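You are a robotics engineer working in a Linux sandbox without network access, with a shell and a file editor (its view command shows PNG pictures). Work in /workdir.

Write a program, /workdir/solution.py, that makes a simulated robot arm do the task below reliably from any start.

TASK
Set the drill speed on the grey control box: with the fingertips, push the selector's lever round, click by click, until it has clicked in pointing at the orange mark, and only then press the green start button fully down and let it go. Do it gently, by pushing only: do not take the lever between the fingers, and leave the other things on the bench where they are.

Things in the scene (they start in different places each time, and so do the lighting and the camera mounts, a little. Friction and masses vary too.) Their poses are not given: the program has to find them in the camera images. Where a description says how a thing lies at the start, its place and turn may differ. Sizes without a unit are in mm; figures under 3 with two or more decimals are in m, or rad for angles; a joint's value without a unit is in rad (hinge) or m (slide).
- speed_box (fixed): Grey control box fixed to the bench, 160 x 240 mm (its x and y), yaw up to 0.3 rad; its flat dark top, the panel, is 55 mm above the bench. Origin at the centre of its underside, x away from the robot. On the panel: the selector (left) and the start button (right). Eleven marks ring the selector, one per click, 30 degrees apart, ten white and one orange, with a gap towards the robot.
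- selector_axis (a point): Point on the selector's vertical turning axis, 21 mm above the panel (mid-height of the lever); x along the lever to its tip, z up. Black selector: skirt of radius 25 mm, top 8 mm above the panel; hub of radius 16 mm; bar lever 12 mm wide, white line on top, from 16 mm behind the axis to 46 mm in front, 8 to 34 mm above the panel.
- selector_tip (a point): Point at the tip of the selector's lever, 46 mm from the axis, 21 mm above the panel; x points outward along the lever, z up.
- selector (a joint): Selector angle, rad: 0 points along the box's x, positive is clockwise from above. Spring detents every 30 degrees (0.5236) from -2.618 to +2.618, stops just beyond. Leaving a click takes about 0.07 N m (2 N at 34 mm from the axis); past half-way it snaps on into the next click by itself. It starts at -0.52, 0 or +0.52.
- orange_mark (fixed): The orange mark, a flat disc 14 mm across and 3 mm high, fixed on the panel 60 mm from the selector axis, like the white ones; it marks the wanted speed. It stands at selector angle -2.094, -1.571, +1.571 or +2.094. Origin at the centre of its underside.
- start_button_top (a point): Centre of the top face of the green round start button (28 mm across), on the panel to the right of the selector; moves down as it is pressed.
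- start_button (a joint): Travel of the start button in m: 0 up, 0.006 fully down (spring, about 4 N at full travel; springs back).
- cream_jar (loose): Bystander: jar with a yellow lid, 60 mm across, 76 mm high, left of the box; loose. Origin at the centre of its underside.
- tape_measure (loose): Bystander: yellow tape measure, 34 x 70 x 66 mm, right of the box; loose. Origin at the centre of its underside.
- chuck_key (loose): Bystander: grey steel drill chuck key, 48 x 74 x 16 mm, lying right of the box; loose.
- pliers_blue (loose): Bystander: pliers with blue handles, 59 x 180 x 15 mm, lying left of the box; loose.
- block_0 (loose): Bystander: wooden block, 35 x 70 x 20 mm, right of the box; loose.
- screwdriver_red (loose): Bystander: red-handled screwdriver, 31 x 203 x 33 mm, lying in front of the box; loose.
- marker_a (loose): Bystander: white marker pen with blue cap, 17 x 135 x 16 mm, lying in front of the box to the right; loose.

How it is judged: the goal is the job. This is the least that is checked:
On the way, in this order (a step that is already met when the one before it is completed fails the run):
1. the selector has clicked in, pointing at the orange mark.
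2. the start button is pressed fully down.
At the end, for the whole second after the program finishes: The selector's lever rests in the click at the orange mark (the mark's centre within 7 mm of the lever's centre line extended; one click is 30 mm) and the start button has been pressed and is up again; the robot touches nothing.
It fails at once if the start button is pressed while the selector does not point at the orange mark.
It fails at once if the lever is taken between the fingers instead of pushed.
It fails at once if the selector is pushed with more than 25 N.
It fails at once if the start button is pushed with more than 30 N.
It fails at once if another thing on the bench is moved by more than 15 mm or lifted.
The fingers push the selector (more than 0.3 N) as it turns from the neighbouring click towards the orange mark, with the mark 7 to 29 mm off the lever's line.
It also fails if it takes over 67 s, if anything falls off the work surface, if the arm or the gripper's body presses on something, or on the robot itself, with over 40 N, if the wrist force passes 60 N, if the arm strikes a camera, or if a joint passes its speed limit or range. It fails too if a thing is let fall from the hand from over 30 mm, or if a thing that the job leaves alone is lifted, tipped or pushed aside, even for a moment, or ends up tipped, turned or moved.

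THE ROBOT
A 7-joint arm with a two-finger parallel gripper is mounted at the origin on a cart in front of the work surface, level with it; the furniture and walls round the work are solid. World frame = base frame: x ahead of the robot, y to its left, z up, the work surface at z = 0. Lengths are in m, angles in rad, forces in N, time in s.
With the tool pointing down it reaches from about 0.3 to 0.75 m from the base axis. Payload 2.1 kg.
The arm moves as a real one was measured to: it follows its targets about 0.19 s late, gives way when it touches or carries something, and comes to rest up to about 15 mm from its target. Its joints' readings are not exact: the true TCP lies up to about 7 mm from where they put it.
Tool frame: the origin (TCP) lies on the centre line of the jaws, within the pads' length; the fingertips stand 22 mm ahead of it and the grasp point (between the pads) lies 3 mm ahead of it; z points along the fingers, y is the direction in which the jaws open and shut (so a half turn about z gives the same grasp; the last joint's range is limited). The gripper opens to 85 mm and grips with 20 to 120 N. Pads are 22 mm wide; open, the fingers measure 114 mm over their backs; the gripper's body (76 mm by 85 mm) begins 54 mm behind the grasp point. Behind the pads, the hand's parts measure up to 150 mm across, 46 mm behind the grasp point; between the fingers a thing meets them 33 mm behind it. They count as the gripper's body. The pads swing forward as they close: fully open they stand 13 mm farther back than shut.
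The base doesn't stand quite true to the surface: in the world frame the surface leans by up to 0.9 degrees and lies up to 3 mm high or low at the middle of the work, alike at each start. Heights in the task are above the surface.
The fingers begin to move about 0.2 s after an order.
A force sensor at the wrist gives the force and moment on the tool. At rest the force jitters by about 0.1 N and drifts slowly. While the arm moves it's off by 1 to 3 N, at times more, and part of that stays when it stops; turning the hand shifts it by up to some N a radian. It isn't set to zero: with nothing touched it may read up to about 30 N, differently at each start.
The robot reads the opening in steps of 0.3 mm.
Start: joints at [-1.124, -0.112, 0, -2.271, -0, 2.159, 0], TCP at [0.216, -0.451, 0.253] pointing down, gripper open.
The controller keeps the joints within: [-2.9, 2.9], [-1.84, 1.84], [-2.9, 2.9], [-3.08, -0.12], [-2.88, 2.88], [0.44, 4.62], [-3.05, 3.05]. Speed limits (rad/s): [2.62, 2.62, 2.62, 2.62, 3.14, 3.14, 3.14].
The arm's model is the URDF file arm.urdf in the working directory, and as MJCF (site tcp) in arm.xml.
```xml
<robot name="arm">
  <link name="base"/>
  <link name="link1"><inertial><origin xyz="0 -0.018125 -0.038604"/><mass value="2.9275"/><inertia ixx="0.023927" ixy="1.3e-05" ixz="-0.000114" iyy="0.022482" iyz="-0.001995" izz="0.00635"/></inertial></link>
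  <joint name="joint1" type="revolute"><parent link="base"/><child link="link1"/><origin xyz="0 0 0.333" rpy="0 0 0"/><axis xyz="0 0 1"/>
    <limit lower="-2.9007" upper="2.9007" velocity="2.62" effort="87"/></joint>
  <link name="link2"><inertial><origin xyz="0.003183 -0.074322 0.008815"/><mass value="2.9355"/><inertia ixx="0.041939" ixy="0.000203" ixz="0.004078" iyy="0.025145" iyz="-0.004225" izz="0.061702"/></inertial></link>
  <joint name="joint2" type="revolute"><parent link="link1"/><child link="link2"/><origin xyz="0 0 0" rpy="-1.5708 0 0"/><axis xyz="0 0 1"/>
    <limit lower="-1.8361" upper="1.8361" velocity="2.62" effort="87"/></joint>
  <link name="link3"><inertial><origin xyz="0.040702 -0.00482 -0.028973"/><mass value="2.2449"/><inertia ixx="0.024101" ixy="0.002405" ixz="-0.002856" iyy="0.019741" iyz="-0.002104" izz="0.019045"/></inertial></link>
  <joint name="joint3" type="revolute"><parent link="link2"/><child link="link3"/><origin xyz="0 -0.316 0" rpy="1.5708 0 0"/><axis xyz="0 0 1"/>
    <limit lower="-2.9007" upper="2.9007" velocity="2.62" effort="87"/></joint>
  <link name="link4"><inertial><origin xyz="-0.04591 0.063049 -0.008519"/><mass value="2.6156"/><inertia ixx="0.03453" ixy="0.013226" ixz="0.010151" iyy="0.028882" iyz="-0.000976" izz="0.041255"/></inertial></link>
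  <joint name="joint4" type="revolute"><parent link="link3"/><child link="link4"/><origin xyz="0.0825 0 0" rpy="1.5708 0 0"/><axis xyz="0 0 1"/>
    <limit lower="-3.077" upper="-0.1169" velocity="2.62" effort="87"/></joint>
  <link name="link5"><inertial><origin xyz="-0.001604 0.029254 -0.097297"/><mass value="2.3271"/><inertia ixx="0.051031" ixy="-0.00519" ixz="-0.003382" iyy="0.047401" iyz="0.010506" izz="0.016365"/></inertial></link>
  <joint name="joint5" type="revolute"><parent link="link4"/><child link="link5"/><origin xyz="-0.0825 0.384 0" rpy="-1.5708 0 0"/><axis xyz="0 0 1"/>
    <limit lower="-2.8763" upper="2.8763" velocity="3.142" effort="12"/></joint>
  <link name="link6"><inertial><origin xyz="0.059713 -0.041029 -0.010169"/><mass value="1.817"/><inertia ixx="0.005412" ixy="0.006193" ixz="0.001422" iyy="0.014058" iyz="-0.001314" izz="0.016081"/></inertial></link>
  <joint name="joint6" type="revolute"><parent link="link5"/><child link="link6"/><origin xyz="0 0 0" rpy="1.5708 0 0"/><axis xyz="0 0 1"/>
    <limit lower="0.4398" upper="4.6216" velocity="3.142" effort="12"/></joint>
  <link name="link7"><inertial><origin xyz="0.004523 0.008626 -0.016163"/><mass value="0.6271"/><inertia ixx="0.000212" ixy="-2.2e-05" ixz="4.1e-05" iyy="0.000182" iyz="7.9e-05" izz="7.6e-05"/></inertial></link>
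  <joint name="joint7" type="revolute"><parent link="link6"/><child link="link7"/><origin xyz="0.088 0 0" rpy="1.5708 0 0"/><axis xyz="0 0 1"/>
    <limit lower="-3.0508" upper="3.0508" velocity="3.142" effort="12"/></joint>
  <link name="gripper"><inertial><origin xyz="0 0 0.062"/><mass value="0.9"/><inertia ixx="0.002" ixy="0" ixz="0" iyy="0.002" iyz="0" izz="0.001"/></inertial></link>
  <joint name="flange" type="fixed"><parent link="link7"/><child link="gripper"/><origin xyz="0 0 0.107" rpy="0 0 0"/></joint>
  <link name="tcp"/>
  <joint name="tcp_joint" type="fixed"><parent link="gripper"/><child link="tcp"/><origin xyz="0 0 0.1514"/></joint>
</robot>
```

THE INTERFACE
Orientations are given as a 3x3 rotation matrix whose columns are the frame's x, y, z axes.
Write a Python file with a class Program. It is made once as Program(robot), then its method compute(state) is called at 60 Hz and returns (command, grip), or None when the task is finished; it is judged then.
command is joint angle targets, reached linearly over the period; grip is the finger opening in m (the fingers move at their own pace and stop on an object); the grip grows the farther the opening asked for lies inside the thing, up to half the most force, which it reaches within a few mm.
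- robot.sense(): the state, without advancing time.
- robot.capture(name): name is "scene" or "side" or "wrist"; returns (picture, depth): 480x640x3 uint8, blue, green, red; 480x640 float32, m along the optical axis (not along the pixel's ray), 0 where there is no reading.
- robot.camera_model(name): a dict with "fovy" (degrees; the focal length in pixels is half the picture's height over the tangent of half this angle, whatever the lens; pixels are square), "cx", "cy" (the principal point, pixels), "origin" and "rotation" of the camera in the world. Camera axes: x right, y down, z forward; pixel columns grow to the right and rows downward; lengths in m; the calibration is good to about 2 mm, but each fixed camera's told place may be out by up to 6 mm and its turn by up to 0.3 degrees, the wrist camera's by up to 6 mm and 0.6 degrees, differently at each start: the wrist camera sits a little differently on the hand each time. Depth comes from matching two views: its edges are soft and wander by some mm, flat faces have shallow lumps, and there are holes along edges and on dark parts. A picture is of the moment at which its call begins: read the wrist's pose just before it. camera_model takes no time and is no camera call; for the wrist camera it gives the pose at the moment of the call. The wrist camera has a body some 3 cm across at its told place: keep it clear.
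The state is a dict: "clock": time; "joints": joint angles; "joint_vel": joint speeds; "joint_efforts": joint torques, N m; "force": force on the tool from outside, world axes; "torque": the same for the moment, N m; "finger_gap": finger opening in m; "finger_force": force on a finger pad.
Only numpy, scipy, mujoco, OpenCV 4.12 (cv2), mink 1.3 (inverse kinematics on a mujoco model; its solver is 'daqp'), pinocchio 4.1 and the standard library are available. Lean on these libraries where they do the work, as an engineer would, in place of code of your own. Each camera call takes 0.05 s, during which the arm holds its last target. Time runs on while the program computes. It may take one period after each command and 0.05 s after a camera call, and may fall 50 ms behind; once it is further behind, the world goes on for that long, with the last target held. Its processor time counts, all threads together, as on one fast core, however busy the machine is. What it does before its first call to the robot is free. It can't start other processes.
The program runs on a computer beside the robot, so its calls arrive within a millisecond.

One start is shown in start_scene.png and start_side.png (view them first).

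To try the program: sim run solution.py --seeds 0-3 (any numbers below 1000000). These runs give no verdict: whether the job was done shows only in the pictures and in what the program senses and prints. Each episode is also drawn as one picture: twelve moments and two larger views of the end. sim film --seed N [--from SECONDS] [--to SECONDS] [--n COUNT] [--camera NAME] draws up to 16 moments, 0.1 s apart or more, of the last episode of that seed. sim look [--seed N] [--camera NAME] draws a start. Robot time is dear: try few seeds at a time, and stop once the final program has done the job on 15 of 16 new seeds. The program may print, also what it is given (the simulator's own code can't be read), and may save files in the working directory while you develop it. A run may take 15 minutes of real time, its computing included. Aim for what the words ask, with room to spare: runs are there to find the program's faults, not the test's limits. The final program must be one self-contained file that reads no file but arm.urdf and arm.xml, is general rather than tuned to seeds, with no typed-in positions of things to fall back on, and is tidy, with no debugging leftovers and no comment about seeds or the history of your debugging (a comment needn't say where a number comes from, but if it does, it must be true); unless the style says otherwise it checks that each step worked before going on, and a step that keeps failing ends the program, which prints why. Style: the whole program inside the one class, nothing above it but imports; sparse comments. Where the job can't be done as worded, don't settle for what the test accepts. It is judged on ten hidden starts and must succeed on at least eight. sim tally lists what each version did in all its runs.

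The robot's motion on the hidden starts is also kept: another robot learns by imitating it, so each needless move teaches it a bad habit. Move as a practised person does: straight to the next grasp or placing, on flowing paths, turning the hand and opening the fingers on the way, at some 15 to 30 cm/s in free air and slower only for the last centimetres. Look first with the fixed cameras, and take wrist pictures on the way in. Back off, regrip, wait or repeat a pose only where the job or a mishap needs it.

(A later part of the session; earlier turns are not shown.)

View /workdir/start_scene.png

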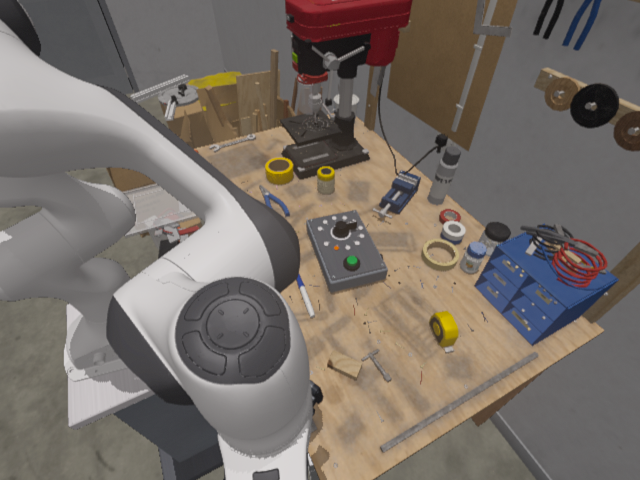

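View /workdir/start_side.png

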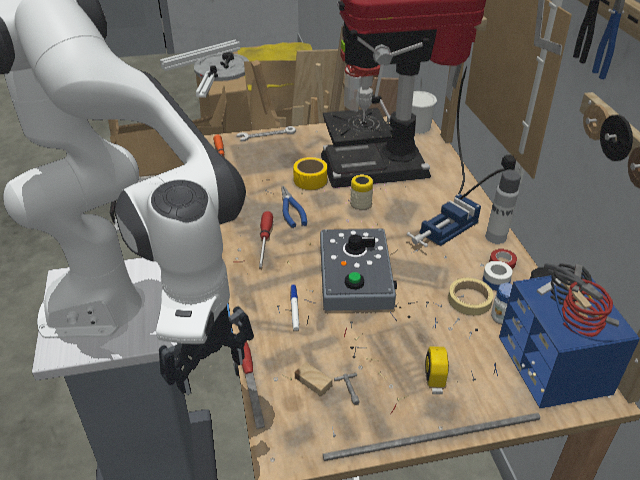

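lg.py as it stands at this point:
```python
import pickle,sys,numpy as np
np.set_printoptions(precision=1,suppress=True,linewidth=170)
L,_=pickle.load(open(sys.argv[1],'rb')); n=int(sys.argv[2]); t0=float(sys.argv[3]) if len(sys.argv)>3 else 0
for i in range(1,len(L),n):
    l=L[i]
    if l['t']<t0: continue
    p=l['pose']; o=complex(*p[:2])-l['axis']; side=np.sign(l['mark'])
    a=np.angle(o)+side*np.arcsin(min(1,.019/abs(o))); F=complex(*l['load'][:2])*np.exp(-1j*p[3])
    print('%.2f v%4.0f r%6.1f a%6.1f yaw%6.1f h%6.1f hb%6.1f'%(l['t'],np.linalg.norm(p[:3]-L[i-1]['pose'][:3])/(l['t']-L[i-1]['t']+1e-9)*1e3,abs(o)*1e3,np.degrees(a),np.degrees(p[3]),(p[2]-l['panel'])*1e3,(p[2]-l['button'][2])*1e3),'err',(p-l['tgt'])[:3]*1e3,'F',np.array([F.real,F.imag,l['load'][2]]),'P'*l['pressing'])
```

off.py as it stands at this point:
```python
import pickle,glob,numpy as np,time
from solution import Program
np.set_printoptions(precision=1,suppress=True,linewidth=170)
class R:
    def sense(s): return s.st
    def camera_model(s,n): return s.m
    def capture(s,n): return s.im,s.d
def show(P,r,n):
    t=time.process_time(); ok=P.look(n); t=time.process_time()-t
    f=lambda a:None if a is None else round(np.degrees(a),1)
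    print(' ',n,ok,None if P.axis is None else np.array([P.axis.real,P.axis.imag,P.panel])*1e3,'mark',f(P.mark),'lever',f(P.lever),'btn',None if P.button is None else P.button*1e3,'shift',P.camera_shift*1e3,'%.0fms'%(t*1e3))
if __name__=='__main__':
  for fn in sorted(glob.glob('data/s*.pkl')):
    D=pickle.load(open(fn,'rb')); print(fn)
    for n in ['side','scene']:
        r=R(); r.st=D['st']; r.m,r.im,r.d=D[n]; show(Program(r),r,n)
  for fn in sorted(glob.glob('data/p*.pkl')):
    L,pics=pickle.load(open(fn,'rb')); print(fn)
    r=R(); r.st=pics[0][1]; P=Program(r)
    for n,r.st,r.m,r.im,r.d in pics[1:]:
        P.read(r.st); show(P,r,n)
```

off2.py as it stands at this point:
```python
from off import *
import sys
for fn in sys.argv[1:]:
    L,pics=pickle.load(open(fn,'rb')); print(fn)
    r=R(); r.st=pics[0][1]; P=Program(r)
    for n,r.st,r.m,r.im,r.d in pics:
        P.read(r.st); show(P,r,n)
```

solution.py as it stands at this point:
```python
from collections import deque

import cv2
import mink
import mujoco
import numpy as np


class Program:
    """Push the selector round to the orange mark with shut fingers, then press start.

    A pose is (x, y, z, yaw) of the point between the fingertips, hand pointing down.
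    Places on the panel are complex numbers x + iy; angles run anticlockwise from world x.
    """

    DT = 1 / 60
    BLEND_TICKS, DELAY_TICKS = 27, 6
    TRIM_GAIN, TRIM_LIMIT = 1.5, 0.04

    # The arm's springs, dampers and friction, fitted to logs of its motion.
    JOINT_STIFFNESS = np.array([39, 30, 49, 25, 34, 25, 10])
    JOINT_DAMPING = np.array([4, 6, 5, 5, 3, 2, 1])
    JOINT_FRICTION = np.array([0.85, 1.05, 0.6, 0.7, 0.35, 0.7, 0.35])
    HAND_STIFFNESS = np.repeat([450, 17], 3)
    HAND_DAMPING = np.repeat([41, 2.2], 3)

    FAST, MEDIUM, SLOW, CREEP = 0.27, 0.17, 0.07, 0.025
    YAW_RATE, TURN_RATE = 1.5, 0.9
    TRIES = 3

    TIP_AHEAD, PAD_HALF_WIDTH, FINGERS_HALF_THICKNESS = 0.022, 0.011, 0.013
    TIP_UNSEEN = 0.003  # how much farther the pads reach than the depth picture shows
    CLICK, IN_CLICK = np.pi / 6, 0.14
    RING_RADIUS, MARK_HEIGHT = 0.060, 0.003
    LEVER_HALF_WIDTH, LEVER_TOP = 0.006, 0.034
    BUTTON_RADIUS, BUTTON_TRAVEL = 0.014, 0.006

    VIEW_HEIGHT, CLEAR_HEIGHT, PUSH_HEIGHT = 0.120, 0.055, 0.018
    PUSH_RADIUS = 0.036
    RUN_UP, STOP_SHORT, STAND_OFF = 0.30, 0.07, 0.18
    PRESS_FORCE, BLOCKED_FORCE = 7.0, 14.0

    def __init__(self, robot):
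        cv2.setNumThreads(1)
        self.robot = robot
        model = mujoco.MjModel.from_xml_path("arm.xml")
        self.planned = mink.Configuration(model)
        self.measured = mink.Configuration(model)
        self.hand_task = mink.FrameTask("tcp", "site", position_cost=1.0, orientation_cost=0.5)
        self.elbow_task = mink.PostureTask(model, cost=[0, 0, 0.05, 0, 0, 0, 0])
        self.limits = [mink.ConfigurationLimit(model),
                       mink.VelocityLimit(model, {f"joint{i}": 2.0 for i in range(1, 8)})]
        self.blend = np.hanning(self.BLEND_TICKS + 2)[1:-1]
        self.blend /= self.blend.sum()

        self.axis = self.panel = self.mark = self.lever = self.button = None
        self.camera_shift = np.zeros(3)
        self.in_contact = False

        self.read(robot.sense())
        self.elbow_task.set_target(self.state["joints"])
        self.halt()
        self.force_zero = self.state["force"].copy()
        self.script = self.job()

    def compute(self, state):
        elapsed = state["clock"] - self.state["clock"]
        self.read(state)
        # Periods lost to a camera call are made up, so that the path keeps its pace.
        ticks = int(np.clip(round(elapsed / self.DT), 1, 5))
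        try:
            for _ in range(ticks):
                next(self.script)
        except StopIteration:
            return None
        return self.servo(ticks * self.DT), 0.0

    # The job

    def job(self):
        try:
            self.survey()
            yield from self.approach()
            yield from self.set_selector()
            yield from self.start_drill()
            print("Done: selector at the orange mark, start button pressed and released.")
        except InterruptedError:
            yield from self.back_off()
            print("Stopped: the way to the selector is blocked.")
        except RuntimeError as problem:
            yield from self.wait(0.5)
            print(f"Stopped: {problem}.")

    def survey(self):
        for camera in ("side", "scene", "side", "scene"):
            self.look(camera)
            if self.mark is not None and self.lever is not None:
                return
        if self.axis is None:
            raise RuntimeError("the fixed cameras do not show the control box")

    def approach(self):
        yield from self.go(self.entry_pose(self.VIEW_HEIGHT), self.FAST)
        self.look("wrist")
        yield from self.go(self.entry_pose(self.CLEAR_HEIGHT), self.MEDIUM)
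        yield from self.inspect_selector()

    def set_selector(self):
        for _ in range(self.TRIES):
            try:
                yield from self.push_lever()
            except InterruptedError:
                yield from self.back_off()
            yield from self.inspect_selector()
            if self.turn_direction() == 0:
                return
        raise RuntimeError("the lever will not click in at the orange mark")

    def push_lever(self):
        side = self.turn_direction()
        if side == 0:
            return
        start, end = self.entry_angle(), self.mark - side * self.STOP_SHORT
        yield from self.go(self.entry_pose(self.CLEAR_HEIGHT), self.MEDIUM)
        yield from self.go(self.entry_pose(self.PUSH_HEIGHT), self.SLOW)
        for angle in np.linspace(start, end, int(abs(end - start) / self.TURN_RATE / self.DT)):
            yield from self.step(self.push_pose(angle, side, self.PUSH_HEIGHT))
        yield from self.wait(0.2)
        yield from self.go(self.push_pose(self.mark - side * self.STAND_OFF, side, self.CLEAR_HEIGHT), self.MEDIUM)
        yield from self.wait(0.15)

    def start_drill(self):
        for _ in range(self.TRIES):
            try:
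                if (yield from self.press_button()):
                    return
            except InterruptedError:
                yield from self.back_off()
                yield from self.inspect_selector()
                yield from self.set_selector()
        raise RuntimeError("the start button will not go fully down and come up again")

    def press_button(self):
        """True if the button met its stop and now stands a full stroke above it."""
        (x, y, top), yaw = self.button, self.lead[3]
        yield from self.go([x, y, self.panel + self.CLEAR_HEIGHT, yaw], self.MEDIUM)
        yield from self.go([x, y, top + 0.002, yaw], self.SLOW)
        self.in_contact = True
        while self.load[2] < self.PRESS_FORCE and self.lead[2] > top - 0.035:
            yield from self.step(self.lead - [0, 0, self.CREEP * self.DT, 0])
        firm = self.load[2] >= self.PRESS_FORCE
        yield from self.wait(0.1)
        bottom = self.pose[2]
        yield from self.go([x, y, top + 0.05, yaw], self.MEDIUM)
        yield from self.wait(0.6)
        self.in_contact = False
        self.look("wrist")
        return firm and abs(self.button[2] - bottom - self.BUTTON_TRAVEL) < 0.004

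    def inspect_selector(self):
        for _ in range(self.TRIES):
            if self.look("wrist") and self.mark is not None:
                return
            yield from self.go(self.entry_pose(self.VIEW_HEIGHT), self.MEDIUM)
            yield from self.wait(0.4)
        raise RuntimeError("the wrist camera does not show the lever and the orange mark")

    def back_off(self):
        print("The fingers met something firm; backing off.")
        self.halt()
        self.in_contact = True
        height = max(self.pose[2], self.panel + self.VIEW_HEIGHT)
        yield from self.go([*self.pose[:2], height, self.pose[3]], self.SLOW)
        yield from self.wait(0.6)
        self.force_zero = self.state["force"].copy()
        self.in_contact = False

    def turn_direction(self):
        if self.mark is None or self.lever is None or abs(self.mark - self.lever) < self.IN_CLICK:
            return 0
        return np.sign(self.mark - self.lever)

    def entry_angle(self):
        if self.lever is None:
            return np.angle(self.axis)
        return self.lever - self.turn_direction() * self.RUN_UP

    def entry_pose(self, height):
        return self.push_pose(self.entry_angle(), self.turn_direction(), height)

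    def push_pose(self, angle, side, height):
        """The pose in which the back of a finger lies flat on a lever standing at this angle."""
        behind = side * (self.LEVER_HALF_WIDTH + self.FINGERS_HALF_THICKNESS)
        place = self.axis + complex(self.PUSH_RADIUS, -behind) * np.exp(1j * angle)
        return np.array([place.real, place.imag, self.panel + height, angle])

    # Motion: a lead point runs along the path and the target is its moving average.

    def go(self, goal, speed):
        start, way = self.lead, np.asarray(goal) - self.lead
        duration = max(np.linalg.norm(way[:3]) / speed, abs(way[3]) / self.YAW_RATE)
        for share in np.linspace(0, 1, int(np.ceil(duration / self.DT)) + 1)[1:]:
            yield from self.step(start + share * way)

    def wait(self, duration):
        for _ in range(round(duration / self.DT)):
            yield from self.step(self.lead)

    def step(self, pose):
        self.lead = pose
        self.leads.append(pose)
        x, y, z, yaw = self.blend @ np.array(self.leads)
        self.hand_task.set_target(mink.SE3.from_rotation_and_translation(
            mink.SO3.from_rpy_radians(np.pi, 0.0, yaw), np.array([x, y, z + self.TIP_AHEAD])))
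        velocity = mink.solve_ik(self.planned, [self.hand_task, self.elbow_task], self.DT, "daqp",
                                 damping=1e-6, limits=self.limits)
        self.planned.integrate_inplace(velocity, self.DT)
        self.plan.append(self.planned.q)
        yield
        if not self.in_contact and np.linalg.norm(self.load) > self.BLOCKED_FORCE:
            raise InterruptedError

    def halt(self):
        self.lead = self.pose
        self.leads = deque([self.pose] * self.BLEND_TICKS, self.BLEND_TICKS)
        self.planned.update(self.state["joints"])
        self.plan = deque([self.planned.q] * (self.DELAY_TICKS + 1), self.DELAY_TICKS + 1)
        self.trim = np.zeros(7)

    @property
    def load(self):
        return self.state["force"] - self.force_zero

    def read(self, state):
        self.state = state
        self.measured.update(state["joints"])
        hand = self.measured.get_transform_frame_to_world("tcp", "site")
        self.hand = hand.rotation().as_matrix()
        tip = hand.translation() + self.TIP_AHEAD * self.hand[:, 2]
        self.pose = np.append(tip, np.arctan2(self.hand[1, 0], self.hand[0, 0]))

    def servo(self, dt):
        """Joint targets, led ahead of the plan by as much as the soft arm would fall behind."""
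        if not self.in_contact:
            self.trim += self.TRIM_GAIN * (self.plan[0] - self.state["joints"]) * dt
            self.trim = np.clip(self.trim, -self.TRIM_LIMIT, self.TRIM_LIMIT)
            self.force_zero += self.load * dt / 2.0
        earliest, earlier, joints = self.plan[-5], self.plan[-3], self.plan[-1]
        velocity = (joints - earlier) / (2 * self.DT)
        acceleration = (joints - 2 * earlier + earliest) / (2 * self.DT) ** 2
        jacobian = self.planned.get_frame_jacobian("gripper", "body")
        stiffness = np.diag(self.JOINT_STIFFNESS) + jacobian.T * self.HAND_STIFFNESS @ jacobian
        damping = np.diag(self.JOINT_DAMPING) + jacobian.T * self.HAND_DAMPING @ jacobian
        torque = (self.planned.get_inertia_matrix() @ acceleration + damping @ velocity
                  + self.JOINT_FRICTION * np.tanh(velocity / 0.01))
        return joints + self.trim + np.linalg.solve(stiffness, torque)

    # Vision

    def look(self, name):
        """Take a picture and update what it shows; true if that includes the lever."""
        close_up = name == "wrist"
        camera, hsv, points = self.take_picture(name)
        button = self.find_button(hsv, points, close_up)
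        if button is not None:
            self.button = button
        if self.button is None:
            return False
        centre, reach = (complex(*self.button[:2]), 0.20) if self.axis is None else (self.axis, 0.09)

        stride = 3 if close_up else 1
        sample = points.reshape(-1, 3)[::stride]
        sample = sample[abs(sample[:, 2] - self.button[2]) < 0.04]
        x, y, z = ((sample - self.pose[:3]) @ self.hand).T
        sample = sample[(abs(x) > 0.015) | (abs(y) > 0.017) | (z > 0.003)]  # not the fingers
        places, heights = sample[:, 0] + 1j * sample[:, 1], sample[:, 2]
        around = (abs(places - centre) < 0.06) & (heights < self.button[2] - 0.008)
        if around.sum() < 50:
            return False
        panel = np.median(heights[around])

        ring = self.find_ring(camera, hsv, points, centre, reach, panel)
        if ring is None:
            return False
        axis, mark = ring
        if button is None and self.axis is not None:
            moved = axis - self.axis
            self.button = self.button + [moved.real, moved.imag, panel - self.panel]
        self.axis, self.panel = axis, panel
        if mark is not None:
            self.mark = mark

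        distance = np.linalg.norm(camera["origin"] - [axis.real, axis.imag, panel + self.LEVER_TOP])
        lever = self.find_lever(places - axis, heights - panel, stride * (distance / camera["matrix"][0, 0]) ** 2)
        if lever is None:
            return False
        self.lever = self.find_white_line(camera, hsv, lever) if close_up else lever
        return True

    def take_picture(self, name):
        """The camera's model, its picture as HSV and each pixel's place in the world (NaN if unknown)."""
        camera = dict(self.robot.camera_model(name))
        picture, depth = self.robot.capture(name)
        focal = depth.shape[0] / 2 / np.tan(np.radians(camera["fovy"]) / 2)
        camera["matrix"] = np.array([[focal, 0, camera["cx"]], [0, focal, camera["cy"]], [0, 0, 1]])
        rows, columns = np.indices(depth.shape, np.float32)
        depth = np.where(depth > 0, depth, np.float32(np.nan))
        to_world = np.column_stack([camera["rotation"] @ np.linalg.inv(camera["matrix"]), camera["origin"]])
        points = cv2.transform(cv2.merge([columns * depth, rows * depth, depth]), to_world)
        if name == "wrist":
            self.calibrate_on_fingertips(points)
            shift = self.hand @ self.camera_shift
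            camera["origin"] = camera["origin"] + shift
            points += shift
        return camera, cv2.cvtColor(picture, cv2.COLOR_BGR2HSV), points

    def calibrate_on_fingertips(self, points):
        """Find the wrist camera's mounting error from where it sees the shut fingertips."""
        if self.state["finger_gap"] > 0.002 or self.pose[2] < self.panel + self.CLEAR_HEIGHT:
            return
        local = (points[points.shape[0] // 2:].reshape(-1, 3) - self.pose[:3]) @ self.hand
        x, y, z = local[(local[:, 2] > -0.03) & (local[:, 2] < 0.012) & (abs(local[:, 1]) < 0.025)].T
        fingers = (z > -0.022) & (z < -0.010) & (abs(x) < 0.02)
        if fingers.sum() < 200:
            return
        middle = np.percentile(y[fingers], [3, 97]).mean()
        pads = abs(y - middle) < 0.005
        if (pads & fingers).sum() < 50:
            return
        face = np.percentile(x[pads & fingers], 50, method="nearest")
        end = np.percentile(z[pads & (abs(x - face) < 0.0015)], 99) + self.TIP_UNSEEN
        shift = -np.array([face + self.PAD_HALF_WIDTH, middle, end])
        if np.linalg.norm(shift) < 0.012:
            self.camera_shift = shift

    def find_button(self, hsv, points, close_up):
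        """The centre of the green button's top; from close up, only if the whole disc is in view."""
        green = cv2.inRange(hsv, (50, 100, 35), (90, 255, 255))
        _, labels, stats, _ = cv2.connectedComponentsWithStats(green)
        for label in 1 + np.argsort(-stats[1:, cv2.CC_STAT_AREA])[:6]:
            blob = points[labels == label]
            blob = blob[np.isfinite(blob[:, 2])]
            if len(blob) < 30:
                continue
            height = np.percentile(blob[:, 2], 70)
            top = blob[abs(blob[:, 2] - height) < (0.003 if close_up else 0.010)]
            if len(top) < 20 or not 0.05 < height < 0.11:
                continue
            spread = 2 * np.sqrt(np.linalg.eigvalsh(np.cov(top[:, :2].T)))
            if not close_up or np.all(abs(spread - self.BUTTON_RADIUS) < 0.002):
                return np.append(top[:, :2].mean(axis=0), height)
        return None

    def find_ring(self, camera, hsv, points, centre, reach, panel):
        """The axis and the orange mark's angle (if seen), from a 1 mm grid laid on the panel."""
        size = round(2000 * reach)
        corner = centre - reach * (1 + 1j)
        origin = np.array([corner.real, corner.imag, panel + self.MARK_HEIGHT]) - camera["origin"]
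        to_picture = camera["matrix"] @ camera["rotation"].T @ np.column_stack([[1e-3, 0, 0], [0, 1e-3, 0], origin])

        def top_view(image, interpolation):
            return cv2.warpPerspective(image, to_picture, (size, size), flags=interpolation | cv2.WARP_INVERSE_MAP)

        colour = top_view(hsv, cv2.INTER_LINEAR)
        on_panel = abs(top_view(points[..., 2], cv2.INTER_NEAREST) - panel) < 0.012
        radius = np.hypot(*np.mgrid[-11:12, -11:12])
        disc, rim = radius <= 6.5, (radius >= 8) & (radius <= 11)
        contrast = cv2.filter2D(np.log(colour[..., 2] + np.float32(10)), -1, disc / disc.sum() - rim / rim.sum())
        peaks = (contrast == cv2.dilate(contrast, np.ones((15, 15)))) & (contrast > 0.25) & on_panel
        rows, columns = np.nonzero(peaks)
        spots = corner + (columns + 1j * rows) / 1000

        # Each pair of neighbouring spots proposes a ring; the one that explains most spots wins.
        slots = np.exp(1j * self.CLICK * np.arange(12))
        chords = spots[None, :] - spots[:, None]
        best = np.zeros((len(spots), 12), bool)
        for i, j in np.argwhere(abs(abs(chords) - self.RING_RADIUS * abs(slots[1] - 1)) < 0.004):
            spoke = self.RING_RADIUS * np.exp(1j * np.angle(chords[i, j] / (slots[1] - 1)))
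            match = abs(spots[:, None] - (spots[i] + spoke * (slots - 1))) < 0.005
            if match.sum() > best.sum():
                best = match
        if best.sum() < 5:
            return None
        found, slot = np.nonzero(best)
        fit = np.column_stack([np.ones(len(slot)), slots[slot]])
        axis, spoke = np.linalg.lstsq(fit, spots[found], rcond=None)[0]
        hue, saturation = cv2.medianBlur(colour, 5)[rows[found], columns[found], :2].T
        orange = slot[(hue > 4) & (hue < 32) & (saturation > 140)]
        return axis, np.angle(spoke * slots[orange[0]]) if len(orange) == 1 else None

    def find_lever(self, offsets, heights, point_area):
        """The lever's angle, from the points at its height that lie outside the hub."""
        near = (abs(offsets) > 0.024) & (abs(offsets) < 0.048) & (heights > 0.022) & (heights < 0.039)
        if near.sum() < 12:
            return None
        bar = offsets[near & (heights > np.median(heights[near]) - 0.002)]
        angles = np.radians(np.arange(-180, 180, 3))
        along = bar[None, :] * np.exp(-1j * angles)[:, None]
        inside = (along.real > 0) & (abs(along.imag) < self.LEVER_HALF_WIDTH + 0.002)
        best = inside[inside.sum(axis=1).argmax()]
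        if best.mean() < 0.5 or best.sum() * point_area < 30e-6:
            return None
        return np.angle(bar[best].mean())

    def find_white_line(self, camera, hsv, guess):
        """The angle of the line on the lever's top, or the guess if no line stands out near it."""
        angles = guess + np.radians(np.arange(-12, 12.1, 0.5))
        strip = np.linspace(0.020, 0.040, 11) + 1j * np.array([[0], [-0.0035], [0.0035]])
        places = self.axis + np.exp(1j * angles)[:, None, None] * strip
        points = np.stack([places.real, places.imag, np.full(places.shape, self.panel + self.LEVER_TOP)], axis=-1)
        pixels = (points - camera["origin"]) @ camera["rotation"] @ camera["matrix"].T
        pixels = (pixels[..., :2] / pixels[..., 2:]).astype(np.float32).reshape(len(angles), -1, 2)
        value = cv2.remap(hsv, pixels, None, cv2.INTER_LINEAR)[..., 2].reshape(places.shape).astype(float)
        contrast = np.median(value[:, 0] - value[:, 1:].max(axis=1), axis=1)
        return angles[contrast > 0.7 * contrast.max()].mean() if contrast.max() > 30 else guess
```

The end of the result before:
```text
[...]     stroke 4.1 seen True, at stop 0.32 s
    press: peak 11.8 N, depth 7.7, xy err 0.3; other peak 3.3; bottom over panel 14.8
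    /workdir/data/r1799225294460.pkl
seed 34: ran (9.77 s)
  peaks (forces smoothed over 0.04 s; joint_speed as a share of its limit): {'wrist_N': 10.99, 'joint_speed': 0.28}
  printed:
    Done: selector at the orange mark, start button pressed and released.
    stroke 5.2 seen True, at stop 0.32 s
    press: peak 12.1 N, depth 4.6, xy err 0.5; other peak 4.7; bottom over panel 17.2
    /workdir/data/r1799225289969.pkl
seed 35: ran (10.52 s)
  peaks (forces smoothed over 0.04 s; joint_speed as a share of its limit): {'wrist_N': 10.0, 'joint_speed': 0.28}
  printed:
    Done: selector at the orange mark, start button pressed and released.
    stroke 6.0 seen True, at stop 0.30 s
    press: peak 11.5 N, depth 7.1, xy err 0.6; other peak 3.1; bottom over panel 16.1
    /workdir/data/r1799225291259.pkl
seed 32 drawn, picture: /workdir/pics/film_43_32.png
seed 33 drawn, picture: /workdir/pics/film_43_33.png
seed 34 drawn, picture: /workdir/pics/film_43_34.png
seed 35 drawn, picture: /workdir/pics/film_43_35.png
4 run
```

```bash
cd /workdir; python lg.py data/r1799225264761.pkl 2 11.7 | head -32| cut -c1-120;python lg.py data/r1799225262424.pkl 2 13.0 | head -25| cut -c1-120
python - <<'E'
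s=open('solution.py').read()
a=s.index("        hue, saturation = cv2.medianBlur"); b=s.index("    def find_lever")
s=s[:a]+'''        marks = (axis + spoke * slots - corner) * 1000
        rows, columns = np.clip(np.round([marks.imag, marks.real]).astype(int), 0, size - 1)
        hue, saturation, value = cv2.medianBlur(colour, 5)[rows, columns].T
        orange = slots[(hue > 4) & (hue < 32) & (saturation > 150) & (value > 90)]
        return axis, np.angle(spoke * orange[0]) if len(orange) == 1 else None

'''+s[b:]
open('solution.py','w').write(s)
E
OMP_NUM_THREADS=1 python off.py | grep -c 'True.*mark None';  OMP_NUM_THREADS=1 python off2.py data/r*.pkl | sed 's/btn.*//; s/\[.*\]//' | awk '/^data/{printf "\n"} /mark/{printf "%s:%s ",$1,$4}'
```

```text
11.72 v  72 r 116.1 a -83.1 yaw  83.0 h  35.2 hb  11.9 err [-0.4  0.1 -2.6] F [ 0.7 -0.1  0.1] P
11.75 v  69 r 116.1 a -83.1 yaw  83.0 h  32.9 hb   9.6 err [-0.5  0.1 -2.7] F [ 0.6 -0.5 -0.1] P
11.78 v  65 r 116.1 a -83.1 yaw  83.0 h  30.7 hb   7.4 err [-0.5  0.1 -2.7] F [0.4 0.1 0.1] P
11.82 v  59 r 116.1 a -83.1 yaw  83.0 h  28.7 hb   5.4 err [-0.5  0.1 -2.6] F [0.4 0.5 0.2] P
11.85 v  52 r 116.1 a -83.1 yaw  83.0 h  26.9 hb   3.6 err [-0.4  0.1 -2.5] F [ 0.2  0.4 -0.4] P
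11.88 v  46 r 116.1 a -83.1 yaw  83.0 h  25.3 hb   2.0 err [-0.4  0.1 -2.3] F [ 0.4  0.6 -0.3] P
11.92 v  38 r 116.1 a -83.1 yaw  83.0 h  24.0 hb   0.7 err [-0.3  0.1 -2.1] F [ 0.3  1.  -0.6] P
11.95 v  32 r 116.1 a -83.0 yaw  83.0 h  22.9 hb  -0.4 err [-0.3  0.1 -1.8] F [ 0.3  0.3 -0.6] P
11.98 v  27 r 116.1 a -83.0 yaw  83.0 h  22.0 hb  -1.3 err [-0.2  0.1 -1.5] F [ 0.2 -0.1 -0.2] P
12.02 v  23 r 116.2 a -83.0 yaw  83.0 h  21.2 hb  -2.1 err [-0.1  0.1 -1.3] F [ 0.1  0.1 -0.2] P
12.05 v  21 r 116.2 a -82.9 yaw  83.0 h  20.5 hb  -2.8 err [-0.   0.1 -1.1] F [ 0.   0.4 -0. ] P
12.08 v  19 r 116.2 a -82.9 yaw  83.0 h  19.8 hb  -3.5 err [ 0.1  0.  -0.9] F [0.3 0.7 1.4] P
12.12 v  16 r 116.2 a -82.9 yaw  83.0 h  19.3 hb  -4.0 err [ 0.1  0.  -0.6] F [0.3 0.8 1.5] P
12.15 v  14 r 116.2 a -82.9 yaw  83.0 h  18.8 hb  -4.5 err [ 0.1  0.  -0.3] F [0.2 1.  1.5] P
12.18 v  13 r 116.2 a -82.9 yaw  83.0 h  18.3 hb  -5.0 err [0.1 0.  0.1] F [0.4 1.1 1.9] P
12.22 v  13 r 116.2 a -82.9 yaw  83.0 h  17.9 hb  -5.4 err [0.1 0.  0.5] F [0.7 1.3 2.3] P
12.25 v  12 r 116.2 a -82.9 yaw  83.0 h  17.5 hb  -5.8 err [0.1 0.  1. ] F [0.6 1.5 2.4] P
12.28 v  13 r 116.2 a -82.9 yaw  83.0 h  17.1 hb  -6.2 err [0.1 0.  1.4] F [1.  1.6 2.9] P
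12.32 v  13 r 116.2 a -82.9 yaw  83.0 h  16.6 hb  -6.7 err [0.1 0.  1.8] F [0.8 1.7 2.9] P
12.35 v  14 r 116.2 a -82.9 yaw  83.0 h  16.2 hb  -7.1 err [0.1 0.  2.1] F [0.8 1.6 3. ] P
12.38 v  15 r 116.2 a -82.9 yaw  83.0 h  15.7 hb  -7.6 err [0.1 0.1 2.5] F [0.6 1.7 3.1] P
12.42 v  15 r 116.2 a -82.9 yaw  83.0 h  15.2 hb  -8.1 err [0.1 0.1 2.8] F [0.6 1.8 3.3] P
12.45 v  16 r 116.1 a -82.9 yaw  83.0 h  14.7 hb  -8.6 err [0.1 0.1 3.1] F [0.9 2.  3.7] P
12.48 v  16 r 116.1 a -82.9 yaw  83.0 h  14.1 hb  -9.1 err [0.1 0.1 3.4] F [0.8 3.1 7.6] P
12.52 v   2 r 116.1 a -82.8 yaw  83.0 h  14.1 hb  -9.2 err [0.2 0.1 4.2] F [ 0.8  5.9 10.9] P
12.55 v   2 r 116.1 a -82.8 yaw  83.0 h  14.1 hb  -9.2 err [0.2 0.1 5.1] F [ 0.8  5.  10.6] P
12.58 v   1 r 116.1 a -82.8 yaw  83.0 h  14.1 hb  -9.2 err [0.2 0.1 5.9] F [ 0.8  4.9 10.2] P
12.62 v   0 r 116.1 a -82.8 yaw  83.0 h  14.1 hb  -9.2 err [0.2 0.1 6.7] F [ 0.8  4.9 10.3] P
12.65 v   0 r 116.1 a -82.8 yaw  83.0 h  14.1 hb  -9.2 err [0.2 0.1 7.5] F [ 0.7  4.8 10.6] P
12.68 v   0 r 116.1 a -82.8 yaw  83.0 h  14.1 hb  -9.2 err [0.2 0.1 8.3] F [ 0.8  4.8 10.6] P
12.72 v   1 r 116.1 a -82.8 yaw  83.0 h  14.1 hb  -9.2 err [0.2 0.1 9.1] F [ 0.8  4.9 10.4] P
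12.75 v   1 r 116.1 a -82.8 yaw  83.0 h  14.1 hb  -9.2 err [0.2 0.1 9.7] F [ 0.7  4.8 10.5] P
13.02 v  54 r 116.7 a -87.7 yaw 108.3 h  25.9 hb   4.0 err [-0.6  0.3 -2.1] F [-0.1  0.4 -0.2] P
13.05 v  46 r 116.7 a -87.6 yaw 108.3 h  24.3 hb   2.3 err [-0.6  0.3 -2. ] F [-0.1  0.3 -0.2] P
13.08 v  39 r 116.7 a -87.6 yaw 108.3 h  23.0 hb   1.0 err [-0.5  0.3 -1.8] F [-0.   0.6  0.8] P
13.12 v  29 r 116.7 a -87.6 yaw 108.3 h  21.9 hb  -0.1 err [-0.5  0.3 -1.5] F [0.1 1.  1.3] P
13.15 v  18 r 116.7 a -87.6 yaw 108.3 h  21.3 hb  -0.7 err [-0.5  0.3 -1. ] F [0.7 1.  1.5] P
13.18 v  10 r 116.7 a -87.6 yaw 108.3 h  20.9 hb  -1.1 err [-0.5  0.3 -0.3] F [0.8 1.1 1.9] P
13.22 v   5 r 116.7 a -87.6 yaw 108.3 h  20.7 hb  -1.3 err [-0.5  0.3  0.4] F [0.8 1.1 2.1] P
13.25 v   4 r 116.7 a -87.6 yaw 108.3 h  20.5 hb  -1.4 err [-0.5  0.3  1.1] F [0.7 0.9 2.2] P
13.28 v   4 r 116.7 a -87.6 yaw 108.3 h  20.4 hb  -1.5 err [-0.5  0.3  1.9] F [0.8 1.  2.4] P
13.32 v   5 r 116.7 a -87.6 yaw 108.3 h  20.3 hb  -1.7 err [-0.5  0.3  2.5] F [0.8 1.2 2.2] P
13.35 v   8 r 116.7 a -87.6 yaw 108.3 h  20.0 hb  -2.0 err [-0.5  0.3  3.1] F [0.8 1.1 2.5] P
13.38 v  11 r 116.7 a -87.6 yaw 108.3 h  19.7 hb  -2.3 err [-0.5  0.3  3.6] F [1.  1.2 2.7] P
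13.42 v  13 r 116.7 a -87.6 yaw 108.3 h  19.3 hb  -2.7 err [-0.5  0.3  4. ] F [1.1 1.4 2.9] P
13.45 v  15 r 116.7 a -87.6 yaw 108.3 h  18.8 hb  -3.2 err [-0.5  0.3  4.4] F [1.  1.2 3.1] P
13.48 v  16 r 116.7 a -87.6 yaw 108.3 h  18.2 hb  -3.7 err [-0.5  0.3  4.7] F [1.1 1.3 3.2] P
13.52 v  17 r 116.7 a -87.6 yaw 108.3 h  17.7 hb  -4.3 err [-0.5  0.3  4.9] F [1.1 1.3 3.6] P
13.55 v  17 r 116.7 a -87.6 yaw 108.3 h  17.1 hb  -4.9 err [-0.5  0.3  5.2] F [1.4 1.7 4.1] P
13.58 v  10 r 116.7 a -87.5 yaw 108.3 h  16.7 hb  -5.3 err [-0.4  0.3  5.6] F [ 2.7  3.5 12.3] P
13.62 v   4 r 116.7 a -87.5 yaw 108.3 h  16.7 hb  -5.2 err [-0.4  0.3  6.5] F [3.  3.8 7.3] P
13.65 v   3 r 116.7 a -87.6 yaw 108.3 h  16.7 hb  -5.3 err [-0.4  0.3  7.3] F [2.5 3.4 8.9] P
13.68 v   0 r 116.7 a -87.6 yaw 108.3 h  16.7 hb  -5.3 err [-0.4  0.3  8.1] F [2.6 3.4 9. ] P
13.72 v   0 r 116.7 a -87.6 yaw 108.3 h  16.7 hb  -5.3 err [-0.4  0.3  9. ] F [2.6 3.5 8.2] P
13.75 v   1 r 116.7 a -87.6 yaw 108.3 h  16.7 hb  -5.3 err [-0.4  0.3  9.8] F [2.5 3.2 9. ] P
13.78 v   1 r 116.7 a -87.6 yaw 108.3 h  16.7 hb  -5.3 err [-0.4  0.3 10.6] F [2.4 3.2 9. ] P
13.82 v   1 r 116.7 a -87.6 yaw 108.3 h  16.7 hb  -5.3 err [-0.4  0.3 11.3] F [2.6 3.3 8.7] P
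0

side:135.4 wrist:135.5 wrist:135.5 wrist:135.5 
side:-106.5 wrist:-106.1 wrist:-106.8 wrist:-106.8 wrist:-106.4 wrist:-106.8 wrist:-106.4 
side:-106.5 wrist:-106.3 wrist:-106.8 wrist:-106.8 wrist:-106.0 
side:135.4 wrist:135.5 wrist:135.4 wrist:135.4 wrist:135.4 
side:-87.1 scene:-87.1 wrist:-87.7 wrist:-87.1 wrist:-87.1 wrist:-87.1 
side:76.4 scene:75.9 wrist:75.4 wrist:75.3 wrist:75.3 wrist:75.3 
side:-130.5 wrist:-131.8 wrist:-131.5 wrist:-131.5 wrist:-131.2 
side:-105.8 wrist:-106.3 wrist:-106.3 wrist:-106.3 wrist:-105.2 
side:81.7 wrist:81.4 wrist:81.4 wrist:81.4 wrist:81.4 
side:-102.0 wrist:-102.0 wrist:-102.0 wrist:-102.0 wrist:-102.1 
side:-77.3 wrist:-78.0 wrist:-77.8 wrist:-77.8 wrist:-77.8 
side:104.4 scene:104.3 wrist:104.0 wrist:104.3 wrist:104.3 wrist:104.3 
side:117.1 wrist:116.8 wrist:116.7 wrist:116.7 wrist:116.7 
side:128.2 wrist:128.9 wrist:128.7 wrist:128.7 wrist:128.7 
side:94.9 wrist:94.6 wrist:94.8 wrist:94.8 wrist:94.8 
side:120.2 wrist:120.6 wrist:120.6 wrist:120.6 wrist:120.6 
side:136.7 wrist:136.4 wrist:136.1 wrist:136.1 wrist:136.1 
side:73.3 scene:73.7 wrist:73.3 wrist:73.6 wrist:73.6 wrist:73.6 
side:-74.7 wrist:-75.2 wrist:-75.1 wrist:-75.1 wrist:-75.0 
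side:119.0 wrist:118.4 wrist:118.4 wrist:118.5 wrist:118.6 wrist:118.6 wrist:118.6 
side:93.6 scene:93.6 side:93.7 wrist:93.5 wrist:93.1 wrist:93.1 wrist:93.3 wrist:93.3 wrist:93.3 
side:-85.0 wrist:-84.7 wrist:-84.9 wrist:-84.9 wrist:-85.1 
side:-74.6 scene:-74.5 wrist:-75.3 wrist:-74.5 wrist:-74.5 wrist:-74.6 
side:114.0 wrist:113.6 wrist:113.6 wrist:113.6 wrist:113.6 
side:111.4 wrist:110.9 wrist:110.9 wrist:110.9 wrist:110.9
```

```bash
cd /workdir; python lg.py data/r1799225264761.pkl 1 12.7 | head -26| cut -c1-120;echo;python lg.py data/r1799225262424.pkl 1 13.8 | head -22| cut -c1-120; echo; python - <<'E'
import pickle,numpy as np
np.set_printoptions(precision=1,suppress=True,linewidth=150)
for f,t0 in (('r1799225264761',12.68),('r1799225262424',13.78)):
  L,_=pickle.load(open(f'data/{f}.pkl','rb'))
  for a,l in zip(L,L[1:]):
    if t0<l['t']<t0+.3: print(round(l['t'],3),(l['cmd'][0]-l['q'])*1e3,l['load'])
E
```

```text
12.70 v   0 r 116.1 a -82.8 yaw  83.0 h  14.1 hb  -9.2 err [0.2 0.1 8.7] F [ 0.8  4.8 10.5] P
12.72 v   1 r 116.1 a -82.8 yaw  83.0 h  14.1 hb  -9.2 err [0.2 0.1 9.1] F [ 0.8  4.9 10.4] P
12.73 v   1 r 116.1 a -82.8 yaw  83.0 h  14.1 hb  -9.2 err [0.2 0.1 9.4] F [ 0.8  4.8 10.6] P
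12.75 v   1 r 116.1 a -82.8 yaw  83.0 h  14.1 hb  -9.2 err [0.2 0.1 9.7] F [ 0.7  4.8 10.5] P
12.77 v   3 r 116.1 a -82.8 yaw  83.0 h  14.1 hb  -9.2 err [ 0.2  0.1 10. ] F [0.8 4.5 9.6] P
12.78 v   7 r 116.1 a -82.8 yaw  83.0 h  14.2 hb  -9.1 err [ 0.2  0.1 10.3] F [0.8 4.  6.5] P
12.80 v   8 r 116.1 a -82.8 yaw  83.0 h  14.3 hb  -8.9 err [ 0.2  0.1 10.5] F [0.7 2.3 3.1] P
12.82 v  10 r 116.1 a -82.8 yaw  83.0 h  14.5 hb  -8.8 err [ 0.2  0.1 10.5] F [0.9 2.3 3.1] P
12.83 v  17 r 116.1 a -82.8 yaw  83.0 h  14.8 hb  -8.5 err [ 0.2  0.1 10.6] F [1.  2.5 2.9] P
12.85 v  23 r 116.1 a -82.8 yaw  83.0 h  15.2 hb  -8.1 err [ 0.2  0.1 10.6] F [0.9 2.1 2.7] P
12.87 v  31 r 116.1 a -82.8 yaw  83.0 h  15.7 hb  -7.6 err [ 0.2  0.1 10.5] F [0.8 1.6 2.4] P
12.88 v  42 r 116.1 a -82.8 yaw  83.0 h  16.4 hb  -6.9 err [ 0.2  0.1 10.5] F [0.7 1.5 2. ] P
12.90 v  52 r 116.1 a -82.8 yaw  83.0 h  17.3 hb  -6.0 err [ 0.2  0.1 10.3] F [0.4 1.3 1.5] P
12.92 v  63 r 116.1 a -82.8 yaw  83.0 h  18.3 hb  -5.0 err [ 0.1  0.1 10.2] F [0.2 1.2 1. ] P
12.93 v  74 r 116.1 a -82.9 yaw  83.0 h  19.5 hb  -3.7 err [ 0.1  0.1 10. ] F [-0.2  0.8  0.4] P
12.95 v  83 r 116.1 a -82.9 yaw  83.0 h  20.9 hb  -2.3 err [0.1 0.1 9.8] F [ 0.2  0.4 -0.9] P
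12.97 v  92 r 116.1 a -82.9 yaw  83.0 h  22.5 hb  -0.8 err [0.1 0.1 9.5] F [ 0.5  0.2 -0.8] P
12.98 v 102 r 116.1 a -82.9 yaw  83.0 h  24.2 hb   0.9 err [0.  0.1 9.2] F [ 0.3  0.1 -0.6] P
13.00 v 108 r 116.1 a -82.9 yaw  83.0 h  26.0 hb   2.7 err [-0.   0.1  8.8] F [ 0.  -0.1 -0.5] P
13.02 v 116 r 116.1 a -83.0 yaw  83.0 h  27.9 hb   4.6 err [-0.1  0.1  8.4] F [ 0.4 -0.2 -0.8] P
13.03 v 124 r 116.1 a -83.0 yaw  83.0 h  30.0 hb   6.7 err [-0.2  0.1  8.1] F [ 0.7 -0.  -0.8] P
13.05 v 129 r 116.1 a -83.0 yaw  83.0 h  32.1 hb   8.8 err [-0.2  0.1  7.7] F [ 0.9  0.1 -0.7] P
13.07 v 135 r 116.1 a -83.0 yaw  83.0 h  34.4 hb  11.1 err [-0.2  0.1  7.3] F [ 0.9  0.6 -0.3] P
13.08 v 140 r 116.1 a -83.0 yaw  83.0 h  36.7 hb  13.4 err [-0.3  0.1  7. ] F [ 0.7  0.3 -0.7] P
13.10 v 143 r 116.1 a -83.0 yaw  83.0 h  39.1 hb  15.8 err [-0.3  0.1  6.7] F [1.1 0.1 0. ] P
13.12 v 145 r 116.1 a -83.0 yaw  83.0 h  41.5 hb  18.2 err [-0.2  0.1  6.4] F [ 0.7  0.2 -0.2] P

13.80 v   1 r 116.7 a -87.6 yaw 108.3 h  16.7 hb  -5.3 err [-0.4  0.3 11. ] F [2.5 3.3 9. ] P
13.82 v   1 r 116.7 a -87.6 yaw 108.3 h  16.7 hb  -5.3 err [-0.4  0.3 11.3] F [2.6 3.3 8.7] P
13.83 v   0 r 116.7 a -87.6 yaw 108.3 h  16.7 hb  -5.3 err [-0.4  0.3 11.7] F [2.5 3.3 8.8] P
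13.85 v   1 r 116.7 a -87.6 yaw 108.3 h  16.7 hb  -5.3 err [-0.4  0.3 12. ] F [2.5 3.3 9. ] P
13.87 v   3 r 116.7 a -87.6 yaw 108.3 h  16.7 hb  -5.3 err [-0.4  0.3 12.3] F [2.3 3.2 8.4] P
13.88 v   6 r 116.7 a -87.5 yaw 108.3 h  16.8 hb  -5.2 err [-0.4  0.3 12.5] F [2.2 2.9 6.2] P
13.90 v   7 r 116.7 a -87.5 yaw 108.3 h  16.9 hb  -5.0 err [-0.4  0.3 12.7] F [1.7 2.1 3.7] P
13.92 v   8 r 116.7 a -87.5 yaw 108.3 h  17.1 hb  -4.9 err [-0.4  0.3 12.7] F [1.4 1.8 3.4] P
13.93 v  12 r 116.7 a -87.5 yaw 108.3 h  17.3 hb  -4.7 err [-0.4  0.3 12.7] F [1.3 1.7 3.2] P
13.95 v  18 r 116.7 a -87.5 yaw 108.3 h  17.6 hb  -4.4 err [-0.4  0.3 12.6] F [1.2 1.6 2.7] P
13.97 v  26 r 116.7 a -87.5 yaw 108.3 h  18.0 hb  -4.0 err [-0.4  0.3 12.4] F [1.3 1.6 2.4] P
13.98 v  35 r 116.7 a -87.5 yaw 108.3 h  18.6 hb  -3.4 err [-0.4  0.3 12.2] F [1.4 1.5 2.2] P
14.00 v  45 r 116.7 a -87.5 yaw 108.3 h  19.4 hb  -2.6 err [-0.4  0.3 12. ] F [1.1 1.3 1.6] P
14.02 v  55 r 116.7 a -87.5 yaw 108.3 h  20.3 hb  -1.7 err [-0.4  0.3 11.7] F [0.9 1.5 1.1] P
14.03 v  67 r 116.7 a -87.5 yaw 108.3 h  21.4 hb  -0.6 err [-0.4  0.3 11.3] F [1.1 0.9 0.6] P
14.05 v  76 r 116.7 a -87.6 yaw 108.3 h  22.6 hb   0.7 err [-0.4  0.3 11. ] F [0.5 0.9 0.3] P
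14.07 v  85 r 116.7 a -87.6 yaw 108.3 h  24.1 hb   2.1 err [-0.4  0.3 10.5] F [ 0.3  0.7 -0.6] P
14.08 v  94 r 116.7 a -87.5 yaw 108.3 h  25.6 hb   3.7 err [-0.4  0.3 10.1] F [ 0.3  0.3 -1. ] P
14.10 v 102 r 116.7 a -87.5 yaw 108.3 h  27.3 hb   5.3 err [-0.4  0.3  9.6] F [ 0.   0.2 -0.9] P
14.12 v 109 r 116.7 a -87.5 yaw 108.3 h  29.1 hb   7.2 err [-0.3  0.3  9. ] F [-0.1  0.  -1.1] P
14.13 v 117 r 116.7 a -87.5 yaw 108.3 h  31.1 hb   9.1 err [-0.3  0.3  8.5] F [ 0.4  0.1 -0.7] P
14.15 v 122 r 116.7 a -87.5 yaw 108.3 h  33.1 hb  11.1 err [-0.3  0.3  8. ] F [ 0.2  0.3 -0.6] P

12.683 [-1.5 -2.7  4.9 -8.5 -0.1 14.4 -0.4] [-4.7  1.4 10.6]
12.7 [ -1.5 -20.7   4.9 -11.3  -0.1  -8.4  -0.4] [-4.6  1.3 10.5]
12.717 [ -1.5 -27.6   4.9 -11.7  -0.1 -14.   -0.4] [-4.7  1.4 10.4]
12.733 [ -1.5 -34.7   4.9 -11.8  -0.1 -19.9  -0.4] [-4.7  1.4 10.6]
12.75 [ -1.5 -42.    5.  -11.7  -0.1 -26.5  -0.4] [-4.7  1.3 10.5]
12.767 [ -1.5 -49.4   5.  -11.4  -0.1 -33.5  -0.4] [-4.4  1.3  9.6]
12.783 [ -1.5 -56.6   5.  -10.7  -0.1 -40.9  -0.4] [-3.9  1.3  6.5]
12.8 [ -1.5 -63.5   5.   -9.8  -0.  -48.2  -0.4] [-2.2  1.   3.1]
12.817 [ -1.5 -70.1   5.   -8.8  -0.  -55.7  -0.4] [-2.1  1.1  3.1]
12.833 [ -1.5 -76.2   5.   -7.7  -0.  -62.9  -0.4] [-2.3  1.3  2.9]
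12.85 [ -1.5 -81.5   4.9  -6.6  -0.  -69.5  -0.4] [-2.   1.1  2.7]
12.867 [ -1.5 -86.    4.9  -5.3  -0.  -75.5  -0.4] [-1.5  1.   2.4]
12.883 [ -1.5 -89.5   4.9  -3.8  -0.  -81.   -0.4] [-1.4  0.8  2. ]
12.9 [ -1.5 -92.    4.9  -2.1  -0.  -85.9  -0.5] [-1.3  0.6  1.5]
12.917 [ -1.5 -93.7   4.9  -0.3  -0.  -90.2  -0.5] [-1.2  0.3  1. ]
12.933 [ -1.6 -94.5   4.9   1.7  -0.  -94.   -0.5] [-0.8 -0.1  0.4]
12.95 [ -1.6 -94.8   4.8   3.7   0.  -97.2  -0.5] [-0.4  0.2 -0.9]
12.967 [  -1.6  -94.6    4.8    5.8   -0.  -100.    -0.5] [-0.1  0.5 -0.8]
13.783 [-3.4  1.4  5.7 -6.9  0.8 15.8 -1.6] [-3.8  1.3  9. ]
13.8 [ -3.4 -11.    5.7 -10.1   0.8  -2.9  -1.6] [-3.9  1.3  9. ]
13.817 [ -3.4 -16.2   5.7 -10.4   0.9  -8.   -1.6] [-3.9  1.4  8.7]
13.833 [ -3.4 -20.9   5.7 -10.3   0.9 -12.4  -1.7] [-3.9  1.3  8.8]
13.85 [ -3.4 -25.7   5.8  -9.9   1.  -17.2  -1.7] [-3.9  1.4  9. ]
13.867 [ -3.4 -30.6   5.8  -9.1   1.  -22.4  -1.7] [-3.7  1.2  8.4]
13.883 [ -3.4 -35.2   5.8  -8.2   1.  -27.8  -1.7] [-3.4  1.2  6.2]
13.9 [ -3.4 -39.7   5.8  -7.    1.  -33.3  -1.7] [-2.5  1.   3.7]
13.917 [ -3.4 -44.1   5.8  -5.7   1.  -38.7  -1.7] [-2.2  0.7  3.4]
13.933 [ -3.4 -48.1   5.8  -4.5   1.  -44.1  -1.7] [-2.   0.7  3.2]
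13.95 [ -3.4 -51.8   5.8  -3.2   1.  -49.   -1.7] [-1.9  0.7  2.7]
13.967 [ -3.4 -54.9   5.7  -1.8   1.  -53.7  -1.7] [-1.9  0.8  2.4]
13.983 [ -3.4 -57.4   5.7  -0.3   0.9 -57.9  -1.7] [-1.8  0.9  2.2]
14.0 [ -3.4 -59.3   5.7   1.3   0.9 -61.8  -1.6] [-1.6  0.6  1.6]
14.017 [ -3.4 -60.5   5.7   3.1   0.8 -65.2  -1.6] [-1.7  0.4  1.1]
14.033 [ -3.3 -61.3   5.6   4.9   0.8 -68.3  -1.6] [-1.2  0.7  0.6]
14.05 [ -3.3 -61.6   5.6   6.8   0.7 -71.   -1.6] [-1.1  0.2  0.3]
14.067 [ -3.3 -61.6   5.6   8.7   0.7 -73.5  -1.6] [-0.7  0.  -0.6]
```

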